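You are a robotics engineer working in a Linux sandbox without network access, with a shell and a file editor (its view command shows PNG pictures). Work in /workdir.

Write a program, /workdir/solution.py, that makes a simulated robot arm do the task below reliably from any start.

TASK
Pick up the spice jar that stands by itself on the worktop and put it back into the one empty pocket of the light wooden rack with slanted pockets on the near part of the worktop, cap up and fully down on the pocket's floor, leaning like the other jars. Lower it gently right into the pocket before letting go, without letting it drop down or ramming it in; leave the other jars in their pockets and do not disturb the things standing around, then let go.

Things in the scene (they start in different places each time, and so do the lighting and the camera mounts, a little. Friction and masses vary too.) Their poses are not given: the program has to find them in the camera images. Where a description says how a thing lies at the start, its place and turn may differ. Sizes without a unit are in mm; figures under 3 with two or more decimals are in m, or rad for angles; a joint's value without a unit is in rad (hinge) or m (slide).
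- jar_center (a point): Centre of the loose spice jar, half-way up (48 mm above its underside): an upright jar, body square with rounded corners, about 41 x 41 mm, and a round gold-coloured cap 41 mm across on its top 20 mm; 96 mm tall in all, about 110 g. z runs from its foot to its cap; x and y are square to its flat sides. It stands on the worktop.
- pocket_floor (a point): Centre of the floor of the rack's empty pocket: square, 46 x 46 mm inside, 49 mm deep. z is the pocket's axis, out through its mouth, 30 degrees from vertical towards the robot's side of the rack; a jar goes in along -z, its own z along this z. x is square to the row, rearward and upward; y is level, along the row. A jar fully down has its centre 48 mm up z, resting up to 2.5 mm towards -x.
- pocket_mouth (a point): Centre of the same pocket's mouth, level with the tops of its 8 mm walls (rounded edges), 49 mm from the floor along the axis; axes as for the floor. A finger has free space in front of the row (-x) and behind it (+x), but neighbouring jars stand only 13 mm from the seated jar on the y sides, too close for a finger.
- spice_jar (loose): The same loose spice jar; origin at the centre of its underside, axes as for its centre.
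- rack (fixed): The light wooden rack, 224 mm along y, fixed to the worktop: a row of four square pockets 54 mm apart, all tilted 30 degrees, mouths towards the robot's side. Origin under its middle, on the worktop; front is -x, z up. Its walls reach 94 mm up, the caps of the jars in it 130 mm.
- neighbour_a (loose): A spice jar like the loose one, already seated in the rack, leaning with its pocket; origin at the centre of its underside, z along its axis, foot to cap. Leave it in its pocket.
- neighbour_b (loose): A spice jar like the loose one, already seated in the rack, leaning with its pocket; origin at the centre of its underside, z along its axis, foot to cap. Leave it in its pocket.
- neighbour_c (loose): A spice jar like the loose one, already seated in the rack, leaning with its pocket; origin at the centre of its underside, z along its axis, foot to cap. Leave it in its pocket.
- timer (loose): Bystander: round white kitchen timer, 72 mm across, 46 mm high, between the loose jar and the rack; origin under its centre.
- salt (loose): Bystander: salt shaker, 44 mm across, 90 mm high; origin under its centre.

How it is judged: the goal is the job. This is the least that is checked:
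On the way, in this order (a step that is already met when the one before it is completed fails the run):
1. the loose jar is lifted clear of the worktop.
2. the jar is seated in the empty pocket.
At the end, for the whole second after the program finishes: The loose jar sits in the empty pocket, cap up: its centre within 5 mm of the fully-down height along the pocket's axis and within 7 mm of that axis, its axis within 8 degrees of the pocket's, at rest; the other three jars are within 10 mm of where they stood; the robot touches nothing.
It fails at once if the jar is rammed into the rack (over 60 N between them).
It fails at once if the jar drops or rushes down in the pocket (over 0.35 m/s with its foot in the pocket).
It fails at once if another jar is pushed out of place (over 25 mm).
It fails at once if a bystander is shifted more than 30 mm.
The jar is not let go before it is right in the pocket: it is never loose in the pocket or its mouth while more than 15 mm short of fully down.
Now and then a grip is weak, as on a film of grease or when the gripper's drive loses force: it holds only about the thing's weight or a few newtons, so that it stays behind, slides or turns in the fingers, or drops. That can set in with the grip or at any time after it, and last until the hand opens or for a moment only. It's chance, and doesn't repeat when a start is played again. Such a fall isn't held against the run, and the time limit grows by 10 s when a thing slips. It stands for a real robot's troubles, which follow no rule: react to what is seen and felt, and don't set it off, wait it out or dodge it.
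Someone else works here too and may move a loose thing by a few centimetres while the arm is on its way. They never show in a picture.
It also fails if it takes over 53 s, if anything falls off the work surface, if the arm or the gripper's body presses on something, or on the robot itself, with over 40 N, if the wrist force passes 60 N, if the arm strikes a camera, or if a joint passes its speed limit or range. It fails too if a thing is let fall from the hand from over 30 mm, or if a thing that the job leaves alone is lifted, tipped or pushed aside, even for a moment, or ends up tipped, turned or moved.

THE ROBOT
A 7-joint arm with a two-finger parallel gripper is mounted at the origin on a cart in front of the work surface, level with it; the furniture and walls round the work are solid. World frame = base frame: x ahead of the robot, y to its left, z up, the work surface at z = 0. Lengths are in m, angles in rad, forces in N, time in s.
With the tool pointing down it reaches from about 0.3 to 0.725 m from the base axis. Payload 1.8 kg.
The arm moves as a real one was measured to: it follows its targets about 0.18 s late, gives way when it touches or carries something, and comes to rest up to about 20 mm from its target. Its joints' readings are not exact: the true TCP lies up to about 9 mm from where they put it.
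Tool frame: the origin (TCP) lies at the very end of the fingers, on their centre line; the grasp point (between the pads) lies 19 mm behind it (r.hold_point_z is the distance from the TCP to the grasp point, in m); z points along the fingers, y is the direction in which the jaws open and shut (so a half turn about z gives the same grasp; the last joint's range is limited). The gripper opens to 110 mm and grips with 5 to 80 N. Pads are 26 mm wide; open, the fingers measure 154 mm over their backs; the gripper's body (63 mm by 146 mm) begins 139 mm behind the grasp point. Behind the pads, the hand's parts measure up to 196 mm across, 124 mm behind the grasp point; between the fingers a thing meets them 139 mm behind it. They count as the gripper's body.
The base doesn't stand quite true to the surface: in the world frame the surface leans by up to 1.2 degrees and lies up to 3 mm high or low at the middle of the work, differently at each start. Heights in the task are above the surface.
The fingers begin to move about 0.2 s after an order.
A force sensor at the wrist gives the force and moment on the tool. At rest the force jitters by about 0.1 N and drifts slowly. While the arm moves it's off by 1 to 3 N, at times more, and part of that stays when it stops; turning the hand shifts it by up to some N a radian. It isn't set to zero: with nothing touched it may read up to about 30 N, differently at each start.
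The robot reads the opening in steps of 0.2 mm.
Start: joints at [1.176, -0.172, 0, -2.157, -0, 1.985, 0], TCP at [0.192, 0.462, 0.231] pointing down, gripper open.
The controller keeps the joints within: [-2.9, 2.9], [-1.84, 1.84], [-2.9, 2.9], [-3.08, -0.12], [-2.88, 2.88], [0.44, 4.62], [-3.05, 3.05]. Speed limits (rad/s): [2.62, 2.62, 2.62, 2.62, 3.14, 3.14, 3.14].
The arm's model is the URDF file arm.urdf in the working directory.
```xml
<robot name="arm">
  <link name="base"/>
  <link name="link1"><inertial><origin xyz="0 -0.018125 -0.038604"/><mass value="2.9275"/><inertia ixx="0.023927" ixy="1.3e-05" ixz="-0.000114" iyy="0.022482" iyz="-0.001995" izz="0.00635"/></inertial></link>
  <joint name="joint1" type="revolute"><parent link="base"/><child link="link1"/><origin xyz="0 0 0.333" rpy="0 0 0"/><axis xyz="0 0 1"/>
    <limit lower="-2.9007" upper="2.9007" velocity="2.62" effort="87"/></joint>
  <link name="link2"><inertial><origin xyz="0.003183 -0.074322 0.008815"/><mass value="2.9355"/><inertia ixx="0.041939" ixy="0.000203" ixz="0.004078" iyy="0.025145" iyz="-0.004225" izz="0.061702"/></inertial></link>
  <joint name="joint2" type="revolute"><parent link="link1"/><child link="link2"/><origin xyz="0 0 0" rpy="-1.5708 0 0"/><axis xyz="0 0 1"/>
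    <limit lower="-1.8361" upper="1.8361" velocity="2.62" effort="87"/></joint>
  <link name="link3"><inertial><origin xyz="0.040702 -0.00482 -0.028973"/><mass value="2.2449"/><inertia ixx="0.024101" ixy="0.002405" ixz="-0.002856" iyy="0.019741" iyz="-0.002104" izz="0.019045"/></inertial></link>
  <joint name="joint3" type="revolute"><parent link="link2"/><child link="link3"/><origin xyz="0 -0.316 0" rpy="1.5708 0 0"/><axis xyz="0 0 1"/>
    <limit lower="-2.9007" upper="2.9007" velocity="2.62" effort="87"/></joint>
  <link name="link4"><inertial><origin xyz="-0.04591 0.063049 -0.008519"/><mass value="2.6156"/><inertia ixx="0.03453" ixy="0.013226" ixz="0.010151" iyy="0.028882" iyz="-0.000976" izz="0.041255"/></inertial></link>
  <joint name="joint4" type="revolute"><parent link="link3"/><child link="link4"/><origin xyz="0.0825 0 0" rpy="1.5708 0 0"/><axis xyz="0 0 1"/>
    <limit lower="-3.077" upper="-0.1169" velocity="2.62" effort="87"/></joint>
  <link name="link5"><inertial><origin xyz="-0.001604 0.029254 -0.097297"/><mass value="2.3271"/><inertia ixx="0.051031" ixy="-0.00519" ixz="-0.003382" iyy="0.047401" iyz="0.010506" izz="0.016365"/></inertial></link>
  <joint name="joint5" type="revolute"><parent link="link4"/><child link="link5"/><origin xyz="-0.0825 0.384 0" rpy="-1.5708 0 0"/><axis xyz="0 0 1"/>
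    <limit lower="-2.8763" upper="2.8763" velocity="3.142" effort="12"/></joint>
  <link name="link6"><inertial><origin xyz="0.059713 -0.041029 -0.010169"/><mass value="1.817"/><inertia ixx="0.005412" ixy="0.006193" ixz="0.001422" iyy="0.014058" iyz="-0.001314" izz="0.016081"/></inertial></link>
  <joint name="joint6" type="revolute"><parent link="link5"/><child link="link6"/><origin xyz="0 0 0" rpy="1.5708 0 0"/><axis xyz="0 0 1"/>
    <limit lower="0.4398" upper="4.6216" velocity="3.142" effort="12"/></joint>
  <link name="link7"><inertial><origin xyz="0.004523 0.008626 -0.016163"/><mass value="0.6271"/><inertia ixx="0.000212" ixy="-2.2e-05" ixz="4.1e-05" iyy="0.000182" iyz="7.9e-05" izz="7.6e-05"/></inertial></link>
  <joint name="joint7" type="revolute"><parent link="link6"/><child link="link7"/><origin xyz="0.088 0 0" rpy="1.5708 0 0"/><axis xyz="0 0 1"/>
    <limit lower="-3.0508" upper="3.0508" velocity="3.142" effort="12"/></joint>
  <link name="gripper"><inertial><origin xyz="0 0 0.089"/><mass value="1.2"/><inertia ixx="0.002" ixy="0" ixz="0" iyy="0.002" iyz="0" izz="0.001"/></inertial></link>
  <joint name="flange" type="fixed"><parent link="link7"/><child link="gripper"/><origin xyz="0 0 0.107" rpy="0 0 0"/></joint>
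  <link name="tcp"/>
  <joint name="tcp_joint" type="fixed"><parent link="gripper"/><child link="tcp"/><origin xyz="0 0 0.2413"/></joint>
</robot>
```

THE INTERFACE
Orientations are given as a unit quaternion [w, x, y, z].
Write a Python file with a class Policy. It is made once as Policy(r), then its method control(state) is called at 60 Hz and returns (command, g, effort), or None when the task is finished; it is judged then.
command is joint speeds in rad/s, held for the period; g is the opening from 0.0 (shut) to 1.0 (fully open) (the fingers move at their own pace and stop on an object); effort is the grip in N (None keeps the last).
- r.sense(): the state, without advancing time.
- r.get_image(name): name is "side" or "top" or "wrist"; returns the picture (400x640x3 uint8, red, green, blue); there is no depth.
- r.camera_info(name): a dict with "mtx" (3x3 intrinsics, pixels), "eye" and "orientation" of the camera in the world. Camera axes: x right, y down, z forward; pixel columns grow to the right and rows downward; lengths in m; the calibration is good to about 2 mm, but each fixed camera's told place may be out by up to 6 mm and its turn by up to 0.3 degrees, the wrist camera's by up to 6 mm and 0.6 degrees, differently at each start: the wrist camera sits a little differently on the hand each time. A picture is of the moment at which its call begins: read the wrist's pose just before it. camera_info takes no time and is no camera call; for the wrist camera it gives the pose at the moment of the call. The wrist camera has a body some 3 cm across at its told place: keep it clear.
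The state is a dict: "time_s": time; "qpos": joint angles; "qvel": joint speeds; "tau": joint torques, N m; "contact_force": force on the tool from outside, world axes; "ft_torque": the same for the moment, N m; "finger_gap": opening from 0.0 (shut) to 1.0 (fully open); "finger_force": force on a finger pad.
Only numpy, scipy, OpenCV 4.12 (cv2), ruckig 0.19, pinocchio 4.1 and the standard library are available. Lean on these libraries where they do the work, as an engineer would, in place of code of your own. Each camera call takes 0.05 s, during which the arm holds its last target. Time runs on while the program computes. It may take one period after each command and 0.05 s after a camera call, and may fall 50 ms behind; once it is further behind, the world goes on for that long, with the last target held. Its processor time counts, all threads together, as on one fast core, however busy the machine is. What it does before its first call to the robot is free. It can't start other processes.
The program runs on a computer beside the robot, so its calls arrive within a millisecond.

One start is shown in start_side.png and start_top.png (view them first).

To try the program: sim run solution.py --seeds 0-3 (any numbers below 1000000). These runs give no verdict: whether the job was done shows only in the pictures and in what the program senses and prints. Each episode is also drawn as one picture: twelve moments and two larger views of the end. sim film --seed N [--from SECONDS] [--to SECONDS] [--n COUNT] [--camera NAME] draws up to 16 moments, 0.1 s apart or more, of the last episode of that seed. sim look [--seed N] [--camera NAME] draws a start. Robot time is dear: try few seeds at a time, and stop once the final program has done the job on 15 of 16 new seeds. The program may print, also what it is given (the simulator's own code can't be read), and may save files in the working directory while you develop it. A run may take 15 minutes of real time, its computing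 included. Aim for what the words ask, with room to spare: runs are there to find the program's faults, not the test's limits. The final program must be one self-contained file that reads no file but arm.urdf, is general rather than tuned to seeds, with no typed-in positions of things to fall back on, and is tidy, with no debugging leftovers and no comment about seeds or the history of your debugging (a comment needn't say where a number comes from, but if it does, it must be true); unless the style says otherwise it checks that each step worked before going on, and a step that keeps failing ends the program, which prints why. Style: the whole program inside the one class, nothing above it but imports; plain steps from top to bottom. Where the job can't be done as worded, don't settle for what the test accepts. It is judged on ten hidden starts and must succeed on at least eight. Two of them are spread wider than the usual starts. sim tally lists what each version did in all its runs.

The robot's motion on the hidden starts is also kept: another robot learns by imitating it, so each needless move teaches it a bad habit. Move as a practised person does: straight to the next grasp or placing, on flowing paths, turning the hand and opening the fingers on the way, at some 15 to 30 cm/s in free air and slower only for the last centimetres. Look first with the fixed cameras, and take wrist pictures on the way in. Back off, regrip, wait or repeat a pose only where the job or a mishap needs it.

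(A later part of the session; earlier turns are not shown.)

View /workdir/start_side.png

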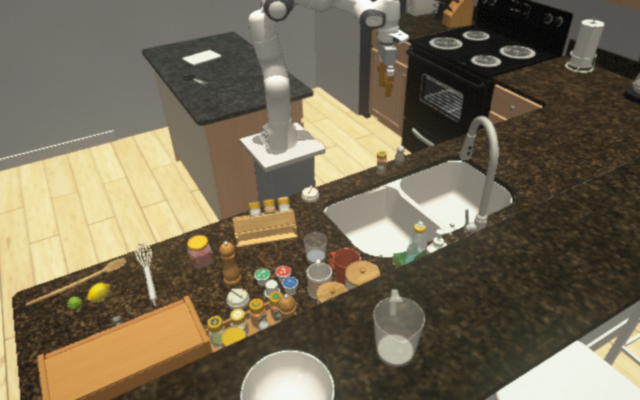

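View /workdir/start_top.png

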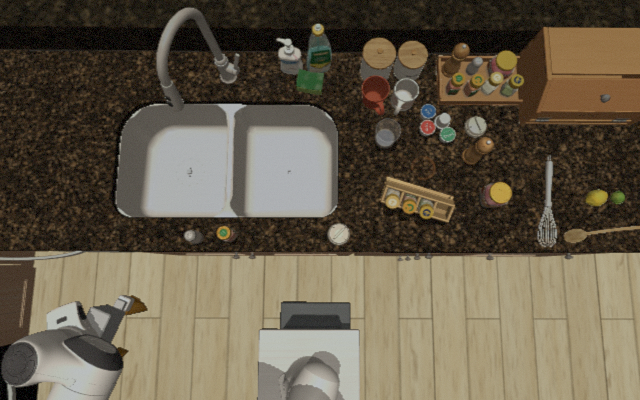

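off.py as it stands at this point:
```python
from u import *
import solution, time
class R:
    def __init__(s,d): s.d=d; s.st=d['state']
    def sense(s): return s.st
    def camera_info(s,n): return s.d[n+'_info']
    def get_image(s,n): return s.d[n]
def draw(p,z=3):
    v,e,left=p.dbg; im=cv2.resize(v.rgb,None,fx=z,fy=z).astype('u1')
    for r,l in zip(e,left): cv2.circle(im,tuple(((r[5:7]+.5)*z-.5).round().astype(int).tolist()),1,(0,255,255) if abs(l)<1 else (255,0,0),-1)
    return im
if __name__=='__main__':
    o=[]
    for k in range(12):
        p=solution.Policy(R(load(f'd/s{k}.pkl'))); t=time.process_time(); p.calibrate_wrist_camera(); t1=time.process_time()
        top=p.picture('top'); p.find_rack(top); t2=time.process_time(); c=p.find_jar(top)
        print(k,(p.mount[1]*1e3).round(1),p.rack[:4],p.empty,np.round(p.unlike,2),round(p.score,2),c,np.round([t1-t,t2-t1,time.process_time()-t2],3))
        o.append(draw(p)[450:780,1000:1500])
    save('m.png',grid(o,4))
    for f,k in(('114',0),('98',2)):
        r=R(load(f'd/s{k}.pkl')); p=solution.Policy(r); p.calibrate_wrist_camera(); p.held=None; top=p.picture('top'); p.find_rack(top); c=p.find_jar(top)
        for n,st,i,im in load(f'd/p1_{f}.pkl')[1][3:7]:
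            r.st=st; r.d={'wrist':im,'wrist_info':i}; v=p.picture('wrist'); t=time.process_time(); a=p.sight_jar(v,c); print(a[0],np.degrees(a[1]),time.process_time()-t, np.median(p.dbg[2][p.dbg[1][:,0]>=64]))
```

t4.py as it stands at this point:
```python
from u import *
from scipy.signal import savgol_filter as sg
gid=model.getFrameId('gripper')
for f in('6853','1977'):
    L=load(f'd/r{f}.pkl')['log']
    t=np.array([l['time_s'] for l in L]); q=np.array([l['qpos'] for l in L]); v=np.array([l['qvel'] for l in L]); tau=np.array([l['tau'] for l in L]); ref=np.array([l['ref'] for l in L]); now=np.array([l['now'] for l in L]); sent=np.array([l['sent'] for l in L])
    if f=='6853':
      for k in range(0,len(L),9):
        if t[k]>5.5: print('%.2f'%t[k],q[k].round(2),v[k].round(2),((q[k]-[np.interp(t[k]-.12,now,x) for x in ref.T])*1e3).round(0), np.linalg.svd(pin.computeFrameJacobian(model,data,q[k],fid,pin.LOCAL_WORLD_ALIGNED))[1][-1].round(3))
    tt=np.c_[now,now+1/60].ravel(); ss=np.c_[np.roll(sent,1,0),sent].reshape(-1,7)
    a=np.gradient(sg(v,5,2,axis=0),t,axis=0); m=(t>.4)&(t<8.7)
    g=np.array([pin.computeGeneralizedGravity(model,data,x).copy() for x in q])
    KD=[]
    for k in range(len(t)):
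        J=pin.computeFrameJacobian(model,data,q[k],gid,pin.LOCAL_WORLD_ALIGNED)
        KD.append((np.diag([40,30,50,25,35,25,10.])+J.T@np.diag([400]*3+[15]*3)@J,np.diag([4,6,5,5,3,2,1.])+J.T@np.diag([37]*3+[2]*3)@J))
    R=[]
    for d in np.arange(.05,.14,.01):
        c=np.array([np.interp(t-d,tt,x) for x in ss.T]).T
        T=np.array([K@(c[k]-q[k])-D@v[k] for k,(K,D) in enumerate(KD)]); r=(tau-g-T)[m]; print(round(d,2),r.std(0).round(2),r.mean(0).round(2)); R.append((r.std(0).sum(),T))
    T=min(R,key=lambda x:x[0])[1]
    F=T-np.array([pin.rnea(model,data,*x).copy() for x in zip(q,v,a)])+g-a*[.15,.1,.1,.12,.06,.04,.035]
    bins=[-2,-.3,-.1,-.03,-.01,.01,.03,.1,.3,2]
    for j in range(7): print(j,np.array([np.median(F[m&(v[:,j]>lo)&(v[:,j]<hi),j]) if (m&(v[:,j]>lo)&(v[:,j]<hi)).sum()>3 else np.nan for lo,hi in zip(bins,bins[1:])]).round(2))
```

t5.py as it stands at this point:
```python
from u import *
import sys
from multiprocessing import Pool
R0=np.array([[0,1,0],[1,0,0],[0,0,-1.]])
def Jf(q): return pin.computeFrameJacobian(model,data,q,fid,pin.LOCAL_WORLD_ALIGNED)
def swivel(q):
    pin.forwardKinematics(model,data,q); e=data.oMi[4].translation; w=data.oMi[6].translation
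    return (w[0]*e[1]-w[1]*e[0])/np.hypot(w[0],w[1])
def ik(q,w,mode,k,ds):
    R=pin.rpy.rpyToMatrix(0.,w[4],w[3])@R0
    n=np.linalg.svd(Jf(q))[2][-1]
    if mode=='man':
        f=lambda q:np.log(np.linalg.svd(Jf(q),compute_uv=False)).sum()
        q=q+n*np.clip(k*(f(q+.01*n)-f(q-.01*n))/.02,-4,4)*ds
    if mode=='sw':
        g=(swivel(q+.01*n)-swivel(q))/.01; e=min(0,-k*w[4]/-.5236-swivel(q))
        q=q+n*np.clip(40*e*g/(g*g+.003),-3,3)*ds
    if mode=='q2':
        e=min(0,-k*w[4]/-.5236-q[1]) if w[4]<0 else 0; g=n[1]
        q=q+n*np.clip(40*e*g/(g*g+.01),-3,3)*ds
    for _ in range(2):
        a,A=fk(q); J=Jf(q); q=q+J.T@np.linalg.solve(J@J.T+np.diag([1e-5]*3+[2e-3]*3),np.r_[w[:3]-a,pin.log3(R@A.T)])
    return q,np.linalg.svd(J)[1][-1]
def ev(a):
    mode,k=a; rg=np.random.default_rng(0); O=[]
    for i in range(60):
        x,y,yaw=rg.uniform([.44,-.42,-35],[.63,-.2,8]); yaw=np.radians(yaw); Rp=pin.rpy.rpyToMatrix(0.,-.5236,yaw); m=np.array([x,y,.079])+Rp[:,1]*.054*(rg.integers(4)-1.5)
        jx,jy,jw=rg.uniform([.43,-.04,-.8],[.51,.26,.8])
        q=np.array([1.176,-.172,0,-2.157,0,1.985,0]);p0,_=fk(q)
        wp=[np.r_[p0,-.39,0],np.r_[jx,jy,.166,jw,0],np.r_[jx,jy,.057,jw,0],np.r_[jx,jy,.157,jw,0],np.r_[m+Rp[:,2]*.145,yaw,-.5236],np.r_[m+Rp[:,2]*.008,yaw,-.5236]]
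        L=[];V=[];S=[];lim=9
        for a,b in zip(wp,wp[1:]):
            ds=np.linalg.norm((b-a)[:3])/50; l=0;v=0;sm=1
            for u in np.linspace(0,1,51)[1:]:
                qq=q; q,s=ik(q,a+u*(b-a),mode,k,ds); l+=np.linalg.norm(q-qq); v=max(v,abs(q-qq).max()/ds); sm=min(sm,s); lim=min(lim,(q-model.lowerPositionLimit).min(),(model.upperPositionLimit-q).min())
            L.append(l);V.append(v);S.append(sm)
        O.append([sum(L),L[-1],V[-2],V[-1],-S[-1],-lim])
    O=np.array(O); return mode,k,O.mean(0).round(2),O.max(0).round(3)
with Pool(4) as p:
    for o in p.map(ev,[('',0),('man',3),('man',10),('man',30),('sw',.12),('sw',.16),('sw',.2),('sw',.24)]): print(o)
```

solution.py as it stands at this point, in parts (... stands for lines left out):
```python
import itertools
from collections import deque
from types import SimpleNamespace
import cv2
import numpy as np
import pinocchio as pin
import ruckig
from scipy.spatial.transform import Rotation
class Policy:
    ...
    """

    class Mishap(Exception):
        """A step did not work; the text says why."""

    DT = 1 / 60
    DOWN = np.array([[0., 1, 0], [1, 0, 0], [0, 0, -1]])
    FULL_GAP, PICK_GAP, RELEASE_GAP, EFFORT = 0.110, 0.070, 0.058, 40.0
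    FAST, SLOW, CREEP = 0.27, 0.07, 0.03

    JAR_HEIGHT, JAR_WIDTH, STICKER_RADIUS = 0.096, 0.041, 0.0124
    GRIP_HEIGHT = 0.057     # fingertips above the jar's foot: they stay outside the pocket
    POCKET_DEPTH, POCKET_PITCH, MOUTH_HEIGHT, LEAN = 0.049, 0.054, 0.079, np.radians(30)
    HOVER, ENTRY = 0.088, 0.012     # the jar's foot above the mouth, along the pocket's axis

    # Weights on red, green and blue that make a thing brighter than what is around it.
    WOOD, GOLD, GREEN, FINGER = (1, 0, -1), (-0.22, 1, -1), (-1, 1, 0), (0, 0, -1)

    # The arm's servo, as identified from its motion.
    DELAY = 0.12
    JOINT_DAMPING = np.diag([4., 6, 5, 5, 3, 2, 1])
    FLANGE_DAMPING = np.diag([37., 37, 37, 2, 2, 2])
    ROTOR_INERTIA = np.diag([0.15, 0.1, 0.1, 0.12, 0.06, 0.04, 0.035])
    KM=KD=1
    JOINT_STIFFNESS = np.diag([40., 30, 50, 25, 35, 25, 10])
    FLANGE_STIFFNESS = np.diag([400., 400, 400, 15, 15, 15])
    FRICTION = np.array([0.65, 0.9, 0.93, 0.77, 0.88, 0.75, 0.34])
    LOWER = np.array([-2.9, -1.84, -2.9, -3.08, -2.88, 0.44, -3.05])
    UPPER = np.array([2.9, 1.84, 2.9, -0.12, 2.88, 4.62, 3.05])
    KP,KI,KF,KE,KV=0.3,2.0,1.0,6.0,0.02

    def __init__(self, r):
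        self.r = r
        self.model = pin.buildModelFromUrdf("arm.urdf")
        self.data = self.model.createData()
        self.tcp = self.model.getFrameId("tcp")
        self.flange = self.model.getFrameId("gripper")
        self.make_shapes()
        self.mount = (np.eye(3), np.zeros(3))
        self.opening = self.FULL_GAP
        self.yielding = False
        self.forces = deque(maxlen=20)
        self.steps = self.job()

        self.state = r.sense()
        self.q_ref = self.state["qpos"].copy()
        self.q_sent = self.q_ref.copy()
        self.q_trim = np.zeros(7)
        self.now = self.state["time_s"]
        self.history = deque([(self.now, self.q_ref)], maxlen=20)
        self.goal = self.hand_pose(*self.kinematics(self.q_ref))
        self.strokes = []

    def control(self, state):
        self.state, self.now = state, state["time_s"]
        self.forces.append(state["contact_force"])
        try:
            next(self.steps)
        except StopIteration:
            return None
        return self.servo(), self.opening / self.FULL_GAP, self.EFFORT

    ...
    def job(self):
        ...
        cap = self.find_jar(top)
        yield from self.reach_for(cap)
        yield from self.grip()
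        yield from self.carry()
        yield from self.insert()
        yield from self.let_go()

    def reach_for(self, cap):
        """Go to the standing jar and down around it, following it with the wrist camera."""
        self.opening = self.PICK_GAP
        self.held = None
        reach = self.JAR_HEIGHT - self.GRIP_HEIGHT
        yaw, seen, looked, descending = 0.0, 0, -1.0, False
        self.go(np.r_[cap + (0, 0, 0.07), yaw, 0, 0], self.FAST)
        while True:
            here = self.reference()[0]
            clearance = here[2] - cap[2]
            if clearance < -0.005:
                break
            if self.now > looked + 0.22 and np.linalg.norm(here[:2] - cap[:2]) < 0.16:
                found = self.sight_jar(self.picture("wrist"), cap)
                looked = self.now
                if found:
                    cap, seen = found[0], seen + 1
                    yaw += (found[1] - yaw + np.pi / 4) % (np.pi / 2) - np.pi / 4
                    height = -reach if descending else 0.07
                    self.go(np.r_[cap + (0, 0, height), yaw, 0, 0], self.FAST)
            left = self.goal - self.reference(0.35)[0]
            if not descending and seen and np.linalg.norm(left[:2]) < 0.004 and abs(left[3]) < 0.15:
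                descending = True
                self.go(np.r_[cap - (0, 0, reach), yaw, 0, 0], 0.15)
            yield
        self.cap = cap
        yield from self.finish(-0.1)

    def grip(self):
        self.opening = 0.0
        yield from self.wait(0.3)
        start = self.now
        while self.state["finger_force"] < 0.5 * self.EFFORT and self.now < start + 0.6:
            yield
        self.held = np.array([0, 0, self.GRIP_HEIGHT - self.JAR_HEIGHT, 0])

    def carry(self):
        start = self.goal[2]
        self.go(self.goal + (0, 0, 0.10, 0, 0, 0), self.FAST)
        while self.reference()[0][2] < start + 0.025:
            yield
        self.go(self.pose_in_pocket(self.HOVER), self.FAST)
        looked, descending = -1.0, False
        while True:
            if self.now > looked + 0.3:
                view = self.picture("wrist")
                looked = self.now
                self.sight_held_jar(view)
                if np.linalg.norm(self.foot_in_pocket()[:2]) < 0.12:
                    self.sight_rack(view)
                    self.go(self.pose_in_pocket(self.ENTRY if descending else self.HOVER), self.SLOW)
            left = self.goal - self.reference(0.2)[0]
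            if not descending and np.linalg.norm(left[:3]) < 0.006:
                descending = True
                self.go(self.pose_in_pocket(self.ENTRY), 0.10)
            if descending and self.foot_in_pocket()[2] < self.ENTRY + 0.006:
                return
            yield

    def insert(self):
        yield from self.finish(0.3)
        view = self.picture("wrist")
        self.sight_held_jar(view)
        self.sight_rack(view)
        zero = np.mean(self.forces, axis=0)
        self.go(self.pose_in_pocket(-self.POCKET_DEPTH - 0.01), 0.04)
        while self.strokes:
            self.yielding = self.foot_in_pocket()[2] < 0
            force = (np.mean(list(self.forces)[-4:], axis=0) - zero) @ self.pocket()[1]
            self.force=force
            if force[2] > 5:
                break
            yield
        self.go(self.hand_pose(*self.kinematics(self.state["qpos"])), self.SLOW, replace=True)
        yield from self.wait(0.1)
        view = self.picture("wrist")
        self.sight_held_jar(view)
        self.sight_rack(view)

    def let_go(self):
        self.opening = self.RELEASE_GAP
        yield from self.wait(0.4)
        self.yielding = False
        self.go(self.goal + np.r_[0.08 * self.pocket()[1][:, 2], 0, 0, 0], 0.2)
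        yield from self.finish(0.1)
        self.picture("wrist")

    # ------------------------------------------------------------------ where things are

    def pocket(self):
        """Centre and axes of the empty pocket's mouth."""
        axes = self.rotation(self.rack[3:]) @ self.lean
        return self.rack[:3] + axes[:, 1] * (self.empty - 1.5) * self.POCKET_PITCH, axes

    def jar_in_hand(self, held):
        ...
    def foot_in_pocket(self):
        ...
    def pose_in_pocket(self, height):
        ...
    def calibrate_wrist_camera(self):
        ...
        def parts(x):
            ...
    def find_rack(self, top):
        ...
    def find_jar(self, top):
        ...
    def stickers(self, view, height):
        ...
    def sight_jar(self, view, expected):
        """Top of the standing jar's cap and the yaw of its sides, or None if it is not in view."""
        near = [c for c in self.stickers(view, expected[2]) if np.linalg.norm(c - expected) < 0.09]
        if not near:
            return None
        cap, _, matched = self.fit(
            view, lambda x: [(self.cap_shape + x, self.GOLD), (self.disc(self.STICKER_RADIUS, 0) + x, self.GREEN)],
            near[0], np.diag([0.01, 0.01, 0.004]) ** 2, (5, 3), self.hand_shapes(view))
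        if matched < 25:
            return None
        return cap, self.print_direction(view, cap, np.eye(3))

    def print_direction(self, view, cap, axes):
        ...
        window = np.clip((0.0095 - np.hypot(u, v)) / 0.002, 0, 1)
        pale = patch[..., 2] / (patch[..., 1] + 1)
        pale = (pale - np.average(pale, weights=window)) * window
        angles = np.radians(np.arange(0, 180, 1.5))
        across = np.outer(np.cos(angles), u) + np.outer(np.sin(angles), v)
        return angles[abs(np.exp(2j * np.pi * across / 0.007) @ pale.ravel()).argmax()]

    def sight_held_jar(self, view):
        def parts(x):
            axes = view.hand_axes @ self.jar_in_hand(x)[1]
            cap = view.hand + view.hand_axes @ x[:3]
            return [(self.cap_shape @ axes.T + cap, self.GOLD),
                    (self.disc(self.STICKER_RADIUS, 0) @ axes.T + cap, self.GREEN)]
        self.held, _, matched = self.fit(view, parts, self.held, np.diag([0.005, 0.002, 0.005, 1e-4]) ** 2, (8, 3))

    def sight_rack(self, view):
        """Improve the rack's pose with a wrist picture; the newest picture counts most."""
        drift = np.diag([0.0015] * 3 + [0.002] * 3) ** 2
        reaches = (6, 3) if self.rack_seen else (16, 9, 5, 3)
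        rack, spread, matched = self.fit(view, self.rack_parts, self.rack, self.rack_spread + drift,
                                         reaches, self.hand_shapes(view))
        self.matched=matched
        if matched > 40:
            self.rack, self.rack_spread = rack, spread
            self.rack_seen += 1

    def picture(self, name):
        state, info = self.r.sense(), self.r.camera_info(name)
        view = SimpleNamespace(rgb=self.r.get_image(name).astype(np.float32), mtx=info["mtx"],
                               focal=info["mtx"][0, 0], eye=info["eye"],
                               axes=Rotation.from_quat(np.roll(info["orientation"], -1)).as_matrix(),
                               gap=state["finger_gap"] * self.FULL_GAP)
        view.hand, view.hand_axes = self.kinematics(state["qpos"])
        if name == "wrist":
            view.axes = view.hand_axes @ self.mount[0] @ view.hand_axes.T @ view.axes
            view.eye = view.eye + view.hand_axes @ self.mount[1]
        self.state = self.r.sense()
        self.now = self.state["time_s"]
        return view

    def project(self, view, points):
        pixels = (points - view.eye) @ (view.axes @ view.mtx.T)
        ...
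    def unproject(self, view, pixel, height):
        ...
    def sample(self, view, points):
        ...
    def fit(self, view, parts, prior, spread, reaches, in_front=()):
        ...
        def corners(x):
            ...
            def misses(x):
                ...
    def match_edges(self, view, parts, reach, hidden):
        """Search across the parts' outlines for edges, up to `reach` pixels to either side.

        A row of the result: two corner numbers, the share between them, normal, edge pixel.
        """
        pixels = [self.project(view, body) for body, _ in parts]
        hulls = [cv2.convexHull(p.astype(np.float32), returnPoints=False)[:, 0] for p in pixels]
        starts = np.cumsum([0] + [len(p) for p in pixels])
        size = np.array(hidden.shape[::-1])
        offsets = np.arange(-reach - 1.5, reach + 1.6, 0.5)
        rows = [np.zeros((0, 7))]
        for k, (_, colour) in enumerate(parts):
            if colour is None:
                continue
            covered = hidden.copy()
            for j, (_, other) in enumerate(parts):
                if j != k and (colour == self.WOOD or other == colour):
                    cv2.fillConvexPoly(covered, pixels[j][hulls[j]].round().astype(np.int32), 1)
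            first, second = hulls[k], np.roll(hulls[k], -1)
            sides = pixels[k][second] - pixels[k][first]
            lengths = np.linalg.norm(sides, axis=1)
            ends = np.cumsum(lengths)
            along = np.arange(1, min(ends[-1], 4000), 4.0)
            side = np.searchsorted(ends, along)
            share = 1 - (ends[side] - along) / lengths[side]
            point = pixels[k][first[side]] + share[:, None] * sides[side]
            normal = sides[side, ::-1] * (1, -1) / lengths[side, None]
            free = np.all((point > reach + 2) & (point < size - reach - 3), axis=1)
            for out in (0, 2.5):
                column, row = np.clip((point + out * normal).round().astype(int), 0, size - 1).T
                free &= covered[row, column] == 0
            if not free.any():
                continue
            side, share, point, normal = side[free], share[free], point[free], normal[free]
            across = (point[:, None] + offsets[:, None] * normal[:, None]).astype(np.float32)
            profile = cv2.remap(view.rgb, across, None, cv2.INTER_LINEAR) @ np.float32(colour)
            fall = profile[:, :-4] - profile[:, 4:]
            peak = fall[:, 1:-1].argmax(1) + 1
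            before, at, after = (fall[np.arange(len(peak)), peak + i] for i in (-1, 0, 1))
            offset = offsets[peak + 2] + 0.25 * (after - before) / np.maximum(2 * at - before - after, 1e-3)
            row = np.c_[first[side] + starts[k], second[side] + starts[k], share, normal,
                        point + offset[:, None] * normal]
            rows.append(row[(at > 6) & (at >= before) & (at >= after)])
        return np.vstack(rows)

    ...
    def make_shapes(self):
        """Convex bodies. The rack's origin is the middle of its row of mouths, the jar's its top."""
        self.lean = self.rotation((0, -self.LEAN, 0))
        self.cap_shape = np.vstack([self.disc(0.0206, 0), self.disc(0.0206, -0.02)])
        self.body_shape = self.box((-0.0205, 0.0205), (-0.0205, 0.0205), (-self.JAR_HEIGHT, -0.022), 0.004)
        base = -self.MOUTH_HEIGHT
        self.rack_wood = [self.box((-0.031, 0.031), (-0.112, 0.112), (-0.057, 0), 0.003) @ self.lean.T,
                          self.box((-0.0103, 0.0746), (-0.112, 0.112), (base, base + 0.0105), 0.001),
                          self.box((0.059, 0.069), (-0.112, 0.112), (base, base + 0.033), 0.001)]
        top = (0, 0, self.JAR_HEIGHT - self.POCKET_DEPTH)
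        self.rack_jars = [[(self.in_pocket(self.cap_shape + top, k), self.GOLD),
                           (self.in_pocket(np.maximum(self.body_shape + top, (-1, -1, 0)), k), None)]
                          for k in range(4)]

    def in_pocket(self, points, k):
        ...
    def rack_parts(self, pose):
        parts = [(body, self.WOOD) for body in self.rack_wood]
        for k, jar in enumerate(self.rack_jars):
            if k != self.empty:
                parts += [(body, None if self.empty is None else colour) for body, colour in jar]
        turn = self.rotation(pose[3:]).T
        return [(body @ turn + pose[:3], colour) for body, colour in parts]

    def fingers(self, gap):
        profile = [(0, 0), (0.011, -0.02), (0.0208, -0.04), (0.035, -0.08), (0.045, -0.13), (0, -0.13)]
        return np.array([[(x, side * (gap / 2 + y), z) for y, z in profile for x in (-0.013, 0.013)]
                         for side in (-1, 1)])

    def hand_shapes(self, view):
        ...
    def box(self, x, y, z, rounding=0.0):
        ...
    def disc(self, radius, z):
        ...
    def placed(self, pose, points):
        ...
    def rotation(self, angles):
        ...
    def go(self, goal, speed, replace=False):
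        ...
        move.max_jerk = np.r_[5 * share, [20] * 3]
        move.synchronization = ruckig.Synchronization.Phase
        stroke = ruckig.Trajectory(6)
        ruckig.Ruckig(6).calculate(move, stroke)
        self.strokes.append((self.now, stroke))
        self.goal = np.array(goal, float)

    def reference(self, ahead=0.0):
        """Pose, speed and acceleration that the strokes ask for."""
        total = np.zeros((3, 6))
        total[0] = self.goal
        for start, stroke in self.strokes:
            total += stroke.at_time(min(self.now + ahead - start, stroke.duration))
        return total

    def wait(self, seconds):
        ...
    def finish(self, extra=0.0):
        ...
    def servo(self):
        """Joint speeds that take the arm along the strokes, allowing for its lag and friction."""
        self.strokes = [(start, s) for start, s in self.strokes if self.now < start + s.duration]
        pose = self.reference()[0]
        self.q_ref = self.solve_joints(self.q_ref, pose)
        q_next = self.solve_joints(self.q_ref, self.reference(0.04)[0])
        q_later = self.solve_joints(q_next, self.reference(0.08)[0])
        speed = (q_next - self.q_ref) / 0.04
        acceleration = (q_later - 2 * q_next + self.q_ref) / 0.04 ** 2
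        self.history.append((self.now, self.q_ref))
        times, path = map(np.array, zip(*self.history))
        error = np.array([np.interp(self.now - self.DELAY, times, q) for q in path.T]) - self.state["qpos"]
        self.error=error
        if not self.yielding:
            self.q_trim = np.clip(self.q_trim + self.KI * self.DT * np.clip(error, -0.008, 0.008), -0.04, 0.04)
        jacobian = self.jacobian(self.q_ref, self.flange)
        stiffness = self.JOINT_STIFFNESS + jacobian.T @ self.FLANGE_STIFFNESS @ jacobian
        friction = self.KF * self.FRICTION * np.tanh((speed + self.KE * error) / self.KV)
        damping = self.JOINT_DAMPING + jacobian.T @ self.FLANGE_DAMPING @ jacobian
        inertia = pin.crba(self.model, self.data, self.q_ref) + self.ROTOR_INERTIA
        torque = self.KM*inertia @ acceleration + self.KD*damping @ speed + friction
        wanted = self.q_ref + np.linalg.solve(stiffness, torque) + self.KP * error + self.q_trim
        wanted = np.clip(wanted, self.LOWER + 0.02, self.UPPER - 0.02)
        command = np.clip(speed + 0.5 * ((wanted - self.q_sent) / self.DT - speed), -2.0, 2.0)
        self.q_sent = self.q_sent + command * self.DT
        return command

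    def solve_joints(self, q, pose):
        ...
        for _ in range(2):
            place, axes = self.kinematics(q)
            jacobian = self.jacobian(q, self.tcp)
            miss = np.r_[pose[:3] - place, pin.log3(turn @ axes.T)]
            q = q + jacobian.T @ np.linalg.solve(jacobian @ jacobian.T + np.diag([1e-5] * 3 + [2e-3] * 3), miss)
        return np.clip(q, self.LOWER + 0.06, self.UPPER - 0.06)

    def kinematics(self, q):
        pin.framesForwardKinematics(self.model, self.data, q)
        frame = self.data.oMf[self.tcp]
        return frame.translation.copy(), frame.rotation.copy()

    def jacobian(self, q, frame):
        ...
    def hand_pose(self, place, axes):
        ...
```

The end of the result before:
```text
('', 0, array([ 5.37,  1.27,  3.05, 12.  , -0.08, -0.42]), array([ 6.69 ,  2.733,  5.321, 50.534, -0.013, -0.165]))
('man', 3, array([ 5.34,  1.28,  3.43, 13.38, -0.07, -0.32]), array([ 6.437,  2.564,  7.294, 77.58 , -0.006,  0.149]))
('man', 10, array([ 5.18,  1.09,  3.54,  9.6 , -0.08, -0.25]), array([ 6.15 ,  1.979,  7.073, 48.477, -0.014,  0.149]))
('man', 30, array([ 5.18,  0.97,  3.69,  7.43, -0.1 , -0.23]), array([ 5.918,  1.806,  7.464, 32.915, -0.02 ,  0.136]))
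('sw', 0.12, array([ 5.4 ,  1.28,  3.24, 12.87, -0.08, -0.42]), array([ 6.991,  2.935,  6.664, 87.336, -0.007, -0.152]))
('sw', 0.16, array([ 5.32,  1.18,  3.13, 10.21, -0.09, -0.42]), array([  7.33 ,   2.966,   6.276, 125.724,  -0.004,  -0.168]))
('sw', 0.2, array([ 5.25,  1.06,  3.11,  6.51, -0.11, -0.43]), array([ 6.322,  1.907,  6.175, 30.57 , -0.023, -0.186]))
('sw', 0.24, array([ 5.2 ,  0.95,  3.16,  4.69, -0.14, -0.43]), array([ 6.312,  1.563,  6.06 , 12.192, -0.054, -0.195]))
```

```bash
cd /workdir; sed -i "s/for o in p.map(ev,.*/for o in p.map(ev,[('sw',.22),('sw',.24),('sw',.26),('sw',.28)]): print(o)/; s/(g\*g+.003),-3,3)/(g*g+.003),-4.5,4.5)/; s/range(60)/range(120)/" t5.py; OMP_NUM_THREADS=1 python3 t5.py
cat > t6.py <<'E'
from off import *
from types import SimpleNamespace as NS
for f in('6853','1977'):
    d=load(f'd/r{f}.pkl'); p=solution.Policy(R(load('d/s0.pkl'))); p.empty=d['empty']; p.held=None
    v=NS(**d['pics'][-1]); v.rgb=v.rgb.astype('f4'); p.rack=[e for t,n,e in d['ev'] if n=='sight_rack'][-1]['rack']
    p.rack_spread=np.diag([.003]*3+[.003]*3)**2; p.rack_seen=0; p.sight_rack(v); m,A=p.pocket()
    def parts(x): 
        c=m+A@[x[0],x[1],.0467]; return [(np.vstack([p.disc(x[2],0),p.disc(x[2],x[4])])@A.T+c,p.GOLD),(p.disc(x[3],x[5])@A.T+c,p.GREEN)]
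    x,S,n=p.fit(v,parts,np.array([-.0025,0,.0205,.0124,-.02,0]),np.diag([.003,.003,.002,.002,.003,1e-5])**2,(6,3,3),p.hand_shapes(v)); print('seated',x*1e3,n)
    for t,n,e in d['ev']:
        if n=='sight_held_jar':
            v=NS(**d['pics'][e['pic']]); v.rgb=v.rgb.astype('f4'); A=v.hand_axes@p.DOWN
            def parts(x):
                c=v.hand+v.hand_axes@x[:3]; return [(np.vstack([p.disc(x[3],0),p.disc(x[3],x[4])])@A.T+c,p.GOLD),(p.disc(.0124,0)@A.T+c,p.GREEN)]
            x,S,n=p.fit(v,parts,np.r_[e['held'][:3],.0205,-.02],np.diag([.003,.003,.005,.002,.003])**2,(4,3,3),p.hand_shapes(v)); print(x*1e3,n)
E
python3 t6.py
```

```text
('sw', 0.22, array([ 5.13,  0.96,  3.53,  4.53, -0.14, -0.44]), array([ 6.5  ,  1.333,  6.877,  7.738, -0.077, -0.19 ]))
('sw', 0.24, array([ 5.13,  0.9 ,  3.66,  4.16, -0.15, -0.44]), array([ 6.503,  1.27 ,  6.244,  6.768, -0.087, -0.195]))
('sw', 0.26, array([ 5.15,  0.85,  3.77,  4.07, -0.16, -0.42]), array([ 6.485,  1.226,  6.141,  6.266, -0.104, -0.202]))
('sw', 0.28, array([ 5.18,  0.81,  3.86,  4.04, -0.17, -0.38]), array([ 6.471,  1.192,  6.05 ,  5.916, -0.112, -0.211]))
seated [ -2.5967  -0.1057  20.1994  12.3303 -20.9571   0.    ] 80
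[  2.5992  -0.145  -40.6986  20.0549 -21.3555] 75
[  2.4548  -0.1764 -40.3149  19.8852 -21.9   ] 68
[  2.3903  -0.0726 -40.2865  19.9226 -21.8244] 68
[  2.501   -0.1416 -40.567   20.0282 -21.5992] 74
[  2.4471  -0.1672 -40.4679  19.992  -21.8496] 73
[  2.2667  -0.1607 -40.1443  20.0643 -21.7789] 72
[  2.364   -0.1838 -40.3322  20.0062 -21.9527] 73
[  2.3594  -0.2168 -40.2632  20.0213 -21.9584] 74
[  2.2987  -0.1912 -40.1747  20.0402 -21.9351] 73
[  2.1652  -0.1312 -40.3729  20.0387 -22.0409] 73
seated [ -2.5694  -0.3082  20.1923  12.4224 -20.8139   0.    ] 81
[  1.0361  -0.303  -41.4919  20.0349 -21.2209] 70
[  0.7338  -0.2188 -40.6114  20.0208 -21.4014] 67
[  0.7088  -0.3483 -40.3893  19.8887 -21.7689] 68
[  1.1026  -0.282  -41.6284  20.0669 -21.1249] 72
[  1.1048  -0.3565 -41.5398  19.9948 -21.3666] 65
[  1.0149  -0.3432 -41.1582  20.0195 -21.3171] 71
[  1.2533  -0.4098 -41.922   20.2317 -20.5961] 57
[  1.1075  -0.3999 -41.3045  19.9952 -21.3659] 61
[  0.6919  -0.2874 -41.3091  19.901  -22.1867] 73
```

```bash
cd /workdir; python3 - <<'E'
import re
s=open('solution.py').read()
def sub(a,b,new):
    global s
    i=s.index(a); j=s.index(b,i); s=s[:i]+new+s[j:]
s=s.replace("    DELAY = 0.12\n","    DELAY = 0.10\n").replace("    KM=KD=1\n","").replace("    KP,KI,KF,KE,KV=0.3,2.0,1.0,6.0,0.02\n","")
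s=s.replace("0.110, 0.070, 0.058, 40.0","0.110, 0.068, 0.058, 40.0").replace("0.27, 0.07, 0.03","0.27, 0.05, 0.012")
s=s.replace("    WOOD, GOLD, GREEN, FINGER = (1, 0, -1), (-0.22, 1, -1), (-1, 1, 0), (0, 0, -1)","    WOOD, GOLD, GREEN = (1, 0, -1), (-0.22, 1, -1), (-1, 1, 0)\n    GLASS, FINGER = (-0.57, 0, 1), (0, 0, -1)")
s=s.replace("JAR_HEIGHT, JAR_WIDTH, STICKER_RADIUS = 0.096, 0.041, 0.0124","JAR_HEIGHT, JAR_WIDTH, JAR_WEIGHT, STICKER_RADIUS = 0.096, 0.041, 1.1, 0.0124")
s=s.replace("self.cap_shape = np.vstack([self.disc(0.0206, 0), self.disc(0.0206, -0.02)])","self.cap_shape = np.vstack([self.disc(0.0201, 0), self.disc(0.0201, -0.0213)])\n        self.sticker_shape = self.disc(self.STICKER_RADIUS, 0)\n        other_cap = np.vstack([self.disc(0.0206, 0), self.disc(0.0206, -0.02)])").replace("self.in_pocket(self.cap_shape + top, k)","self.in_pocket(other_cap + top, k)")
s=s.replace("(colour == self.WOOD or other == colour)","(colour in (self.WOOD, self.GLASS) or other == colour)")
s=s.replace("        self.yielding = False\n        self.forces","        self.held = None\n        self.touching = False\n        self.forces")
sub("    def reach_for","    # ------------------------------------------------------------------ where",'''    def reach_for(self, cap):
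        """Go to the standing jar and down around it, following it with the wrist camera."""
        above, around = 0.07, self.GRIP_HEIGHT - self.JAR_HEIGHT
        yaw, height, seen, looked = 0.0, above, False, -1.0
        self.go(np.r_[cap + (0, 0, above), yaw, 0, 0], self.FAST)
        while self.reference()[0][2] > cap[2] - 0.005 or height == above:
            if self.now > looked + 0.2 and np.linalg.norm(self.reference()[0][:2] - cap[:2]) < 0.10:
                found = self.sight_jar(self.picture("wrist"), cap)
                looked = self.now
                if found:
                    cap, seen, self.opening = found[0], True, self.PICK_GAP
                    yaw += (found[1] - yaw + np.pi / 4) % (np.pi / 2) - np.pi / 4
                    self.go(np.r_[cap + (0, 0, height), yaw, 0, 0], self.FAST)
            left = self.goal - self.reference(0.4)[0]
            if seen and height == above and np.linalg.norm(left[:2]) < 0.004 and abs(left[3]) < 0.3:
                height = around
                self.go(np.r_[cap + (0, 0, height), yaw, 0, 0], 0.15)
            yield
        yield from self.finish(-0.15)

    def grip(self):
        self.opening = 0.0
        yield from self.wait(0.3)
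        start = self.now
        while self.state["finger_force"] < 0.5 * self.EFFORT and self.now < start + 0.6:
            yield
        self.held = np.array([0, 0, self.GRIP_HEIGHT - self.JAR_HEIGHT, 0])

    def carry(self):
        start = self.goal[2]
        self.go(self.goal + (0, 0, 0.10, 0, 0, 0), self.FAST)
        while self.reference()[0][2] < start + 0.035:
            yield
        self.go(self.pose_in_pocket(self.HOVER), self.FAST)
        looked, height = -1.0, self.HOVER
        while True:
            if self.now > looked + 0.25:
                view = self.picture("wrist")
                looked = self.now
                self.sight_held_jar(view)
                if np.linalg.norm(self.foot_in_pocket()[:2]) < 0.12:
                    self.sight_rack(view)
                    self.go(self.pose_in_pocket(height), self.SLOW)
            left = self.goal - self.reference(0.2)[0]
            if height == self.HOVER and np.linalg.norm(left[:3]) < 0.005:
                height = self.ENTRY
                self.go(self.pose_in_pocket(height), 0.10)
            foot = self.foot_in_pocket()
            if height == self.ENTRY and foot[2] < self.ENTRY + 0.018 and np.linalg.norm(foot[:2]) < 0.0022:
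                return
            yield

    def insert(self):
        zero = np.mean(self.forces, axis=0)
        height, looked = 0.005 - self.POCKET_DEPTH, self.now - 0.1
        self.go(self.pose_in_pocket(height), self.SLOW)
        while True:
            foot = self.foot_in_pocket()
            force = (np.mean(list(self.forces)[-3:], axis=0) - zero) @ self.pocket()[1]
            self.touching = np.linalg.norm(force) > 2.5
            near_floor = foot[2] < 0.006 - self.POCKET_DEPTH
            if force[2] > (3.5 if near_floor else 10):
                break
            if self.now > looked + 0.3 and foot[2] > -0.03:
                view = self.picture("wrist")
                looked = self.now
                self.sight_held_jar(view)
                self.sight_rack(view)
                self.go(self.pose_in_pocket(height), self.SLOW)
            if height > -self.POCKET_DEPTH and np.linalg.norm((self.goal - self.reference(0.1)[0])[:3]) < 0.001:
                height = -self.POCKET_DEPTH - 0.009
                self.go(self.pose_in_pocket(height), self.CREEP)
            if not self.strokes:
                break
            yield
        self.stay()
        yield
        view = self.picture("wrist")
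        self.sight_held_jar(view)
        self.sight_rack(view)

    def let_go(self):
        self.opening, self.held = self.RELEASE_GAP, None
        yield from self.wait(0.3)
        self.touching = False
        self.go(self.goal + np.r_[0.07 * self.pocket()[1][:, 2], 0, 0, 0], 0.15)
        yield from self.finish(0.0)
        self.picture("wrist")

''')
sub("    def sight_held_jar","    def sight_rack",'''    def sight_held_jar(self, view):
        def parts(x):
            return self.jar_parts(view.hand + view.hand_axes @ x[:3], view.hand_axes @ self.jar_in_hand(x)[1])

        self.held, _, matched = self.fit(view, parts, self.held, np.diag([0.005, 0.002, 0.005, 0.02]) ** 2, (8, 3),
                                         self.fingers(view.gap + 0.006) @ view.hand_axes.T + view.hand)
        return matched

''')
s=s.replace('''view, lambda x: [(self.cap_shape + x, self.GOLD), (self.disc(self.STICKER_RADIUS, 0) + x, self.GREEN)],''','''view, lambda x: self.jar_parts(x, np.eye(3))[:2],''')
s=s.replace('''    def fingers(self, gap):''','''    def jar_parts(self, cap, axes):
        return [(body @ axes.T + cap, colour) for body, colour in
                ((self.cap_shape, self.GOLD), (self.sticker_shape, self.GREEN), (self.body_shape, self.GLASS))]

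    def fingers(self, gap):''')
s=s.replace('''    def reference(self''','''    def stay(self):
        """Stop pressing: make the place where the hand now is its goal."""
        self.q_ref = self.state["qpos"].copy()
        self.history = deque([(self.now, self.q_ref)], maxlen=20)
        self.goal = self.hand_pose(*self.kinematics(self.q_ref))
        self.strokes = []

    def reference(self''')
sub("        self.q_ref = self.state[\"qpos\"].copy()\n        self.q_sent","    def control",'''        self.now = self.state["time_s"]
        self.q_sent = self.state["qpos"].copy()
        self.q_trim = np.zeros(7)
        self.stay()

''')
sub("        self.error=error","    def kinematics",'''        if not self.touching:
            self.q_trim = np.clip(self.q_trim + 2.0 * self.DT * np.clip(error, -0.008, 0.008), -0.04, 0.04)

        jacobian = self.jacobian(self.q_ref, self.flange)
        stiffness = self.JOINT_STIFFNESS + jacobian.T @ self.FLANGE_STIFFNESS @ jacobian
        damping = self.JOINT_DAMPING + jacobian.T @ self.FLANGE_DAMPING @ jacobian
        inertia = pin.crba(self.model, self.data, self.q_ref) + self.ROTOR_INERTIA
        torque = inertia @ acceleration + damping @ speed + self.FRICTION * np.tanh((speed + 6 * error) / 0.02)
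        if self.held is not None:
            torque += self.JAR_WEIGHT * self.jacobian(self.q_ref, self.tcp)[2]
        wanted = self.q_ref + np.linalg.solve(stiffness, torque) + 0.3 * error + self.q_trim
        wanted = np.clip(wanted, self.LOWER + 0.02, self.UPPER - 0.02)
        command = np.clip(speed + 0.5 * ((wanted - self.q_sent) / self.DT - speed), -2.0, 2.0)
        self.q_sent = self.q_sent + command * self.DT
        return command

    def solve_joints(self, q, pose):
        """The joints near q that put the hand at this pose.

        As the hand leans towards the rack the elbow swings out, for with the elbow up the
        shoulder and the wrist would be singular together there.
        """
        elbow = self.elbow_offset(q)
        short = min(0.0, self.ELBOW_OUT * pose[4] / self.LEAN - elbow)
        if pose[4] < -0.02 and short < 0:
            spare = np.linalg.svd(self.jacobian(q, self.tcp))[2][-1]
            slope = (self.elbow_offset(q + 0.01 * spare) - elbow) / 0.01
            travel = np.linalg.norm(pose[:3] - self.kinematics(q)[0])
            q = q + spare * travel * np.clip(40 * short * slope / (slope ** 2 + 0.003), -4.5, 4.5)
        turn = self.rotation(pose[3:]) @ self.DOWN
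        for _ in range(2):
            place, axes = self.kinematics(q)
            jacobian = self.jacobian(q, self.tcp)
            miss = np.r_[pose[:3] - place, pin.log3(turn @ axes.T)]
            q = q + jacobian.T @ np.linalg.solve(jacobian @ jacobian.T + np.diag([1e-5] * 3 + [1e-3] * 3), miss)
        return np.clip(q, self.LOWER + 0.06, self.UPPER - 0.06)

    def elbow_offset(self, q):
        """How far the elbow is to the left of the upright plane through shoulder and wrist."""
        pin.forwardKinematics(self.model, self.data, q)
        elbow, wrist = self.data.oMi[4].translation, self.data.oMi[6].translation
        return (wrist[0] * elbow[1] - wrist[1] * elbow[0]) / np.hypot(*wrist[:2])

''')
s=s.replace("    LOWER =","    ELBOW_OUT = 0.25\n    LOWER =")
open('solution.py','w').write(s)
E
sed -i 's/-.12,T/-.10,T/' show.py
cat > t7.py <<'E'
from off import *
from types import SimpleNamespace as NS
o=[]
for f in('6853','1977'):
    d=load(f'd/r{f}.pkl'); p=solution.Policy(R(load('d/s0.pkl'))); p.held=np.array([0,0,-.039,0])
    for t,n,e in d['ev']:
        if n=='sight_held_jar':
            v=NS(**d['pics'][e['pic']]); v.rgb=v.rgb.astype('f4'); m=p.sight_held_jar(v); print((p.held*1e3).round(1),m,(p.jar_in_hand(p.held)[0]*1e3).round(1)); o.append(draw(p)[520:1000,760:1160])
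save('m.png',grid(o[::2],5))
E
python3 t7.py
```

View /workdir/m.png

```text
[  2.5  -0.1 -40.5   2.4] 91 [ 2.8 -0.1 55.5]
[  2.3  -0.2 -39.9   3.8] 80 [ 2.7 -0.2 56.1]
[  2.3  -0.1 -40.    2.8] 81 [ 2.6 -0.1 56. ]
[  2.5  -0.2 -40.5   7.4] 84 [ 3.2 -0.2 55.4]
[  2.4  -0.2 -40.2   3.1] 88 [ 2.7 -0.2 55.8]
[  2.4  -0.2 -40.3   1.2] 87 [ 2.5 -0.2 55.7]
[  2.4  -0.2 -40.3   1.5] 90 [ 2.5 -0.2 55.7]
[  2.4  -0.2 -40.3   1.7] 90 [ 2.6 -0.2 55.7]
[  2.4  -0.2 -40.3   1.2] 89 [ 2.5 -0.2 55.7]
[  2.3  -0.1 -40.7   7.9] 80 [ 3.1 -0.1 55.3]
[  0.9  -0.3 -41.   -1.9] 90 [ 0.7 -0.3 55. ]
[  0.8  -0.3 -40.8  -1.7] 82 [ 0.6 -0.3 55.2]
[  0.6  -0.4 -39.8  -1.7] 83 [ 0.4 -0.4 56.2]
[  1.   -0.3 -41.3  -2.4] 95 [ 0.7 -0.3 54.7]
[  1.   -0.4 -41.   -3.7] 83 [ 0.6 -0.4 55. ]
[  1.   -0.4 -40.9  -4.8] 91 [ 0.5 -0.4 55.1]
[  1.2  -0.4 -41.8  -5.3] 77 [ 0.7 -0.4 54.1]
[  1.   -0.5 -40.9  -4.2] 79 [ 0.6 -0.5 55.1]
[  0.6  -0.3 -41.    1.4] 82 [ 0.8 -0.3 55. ]
```

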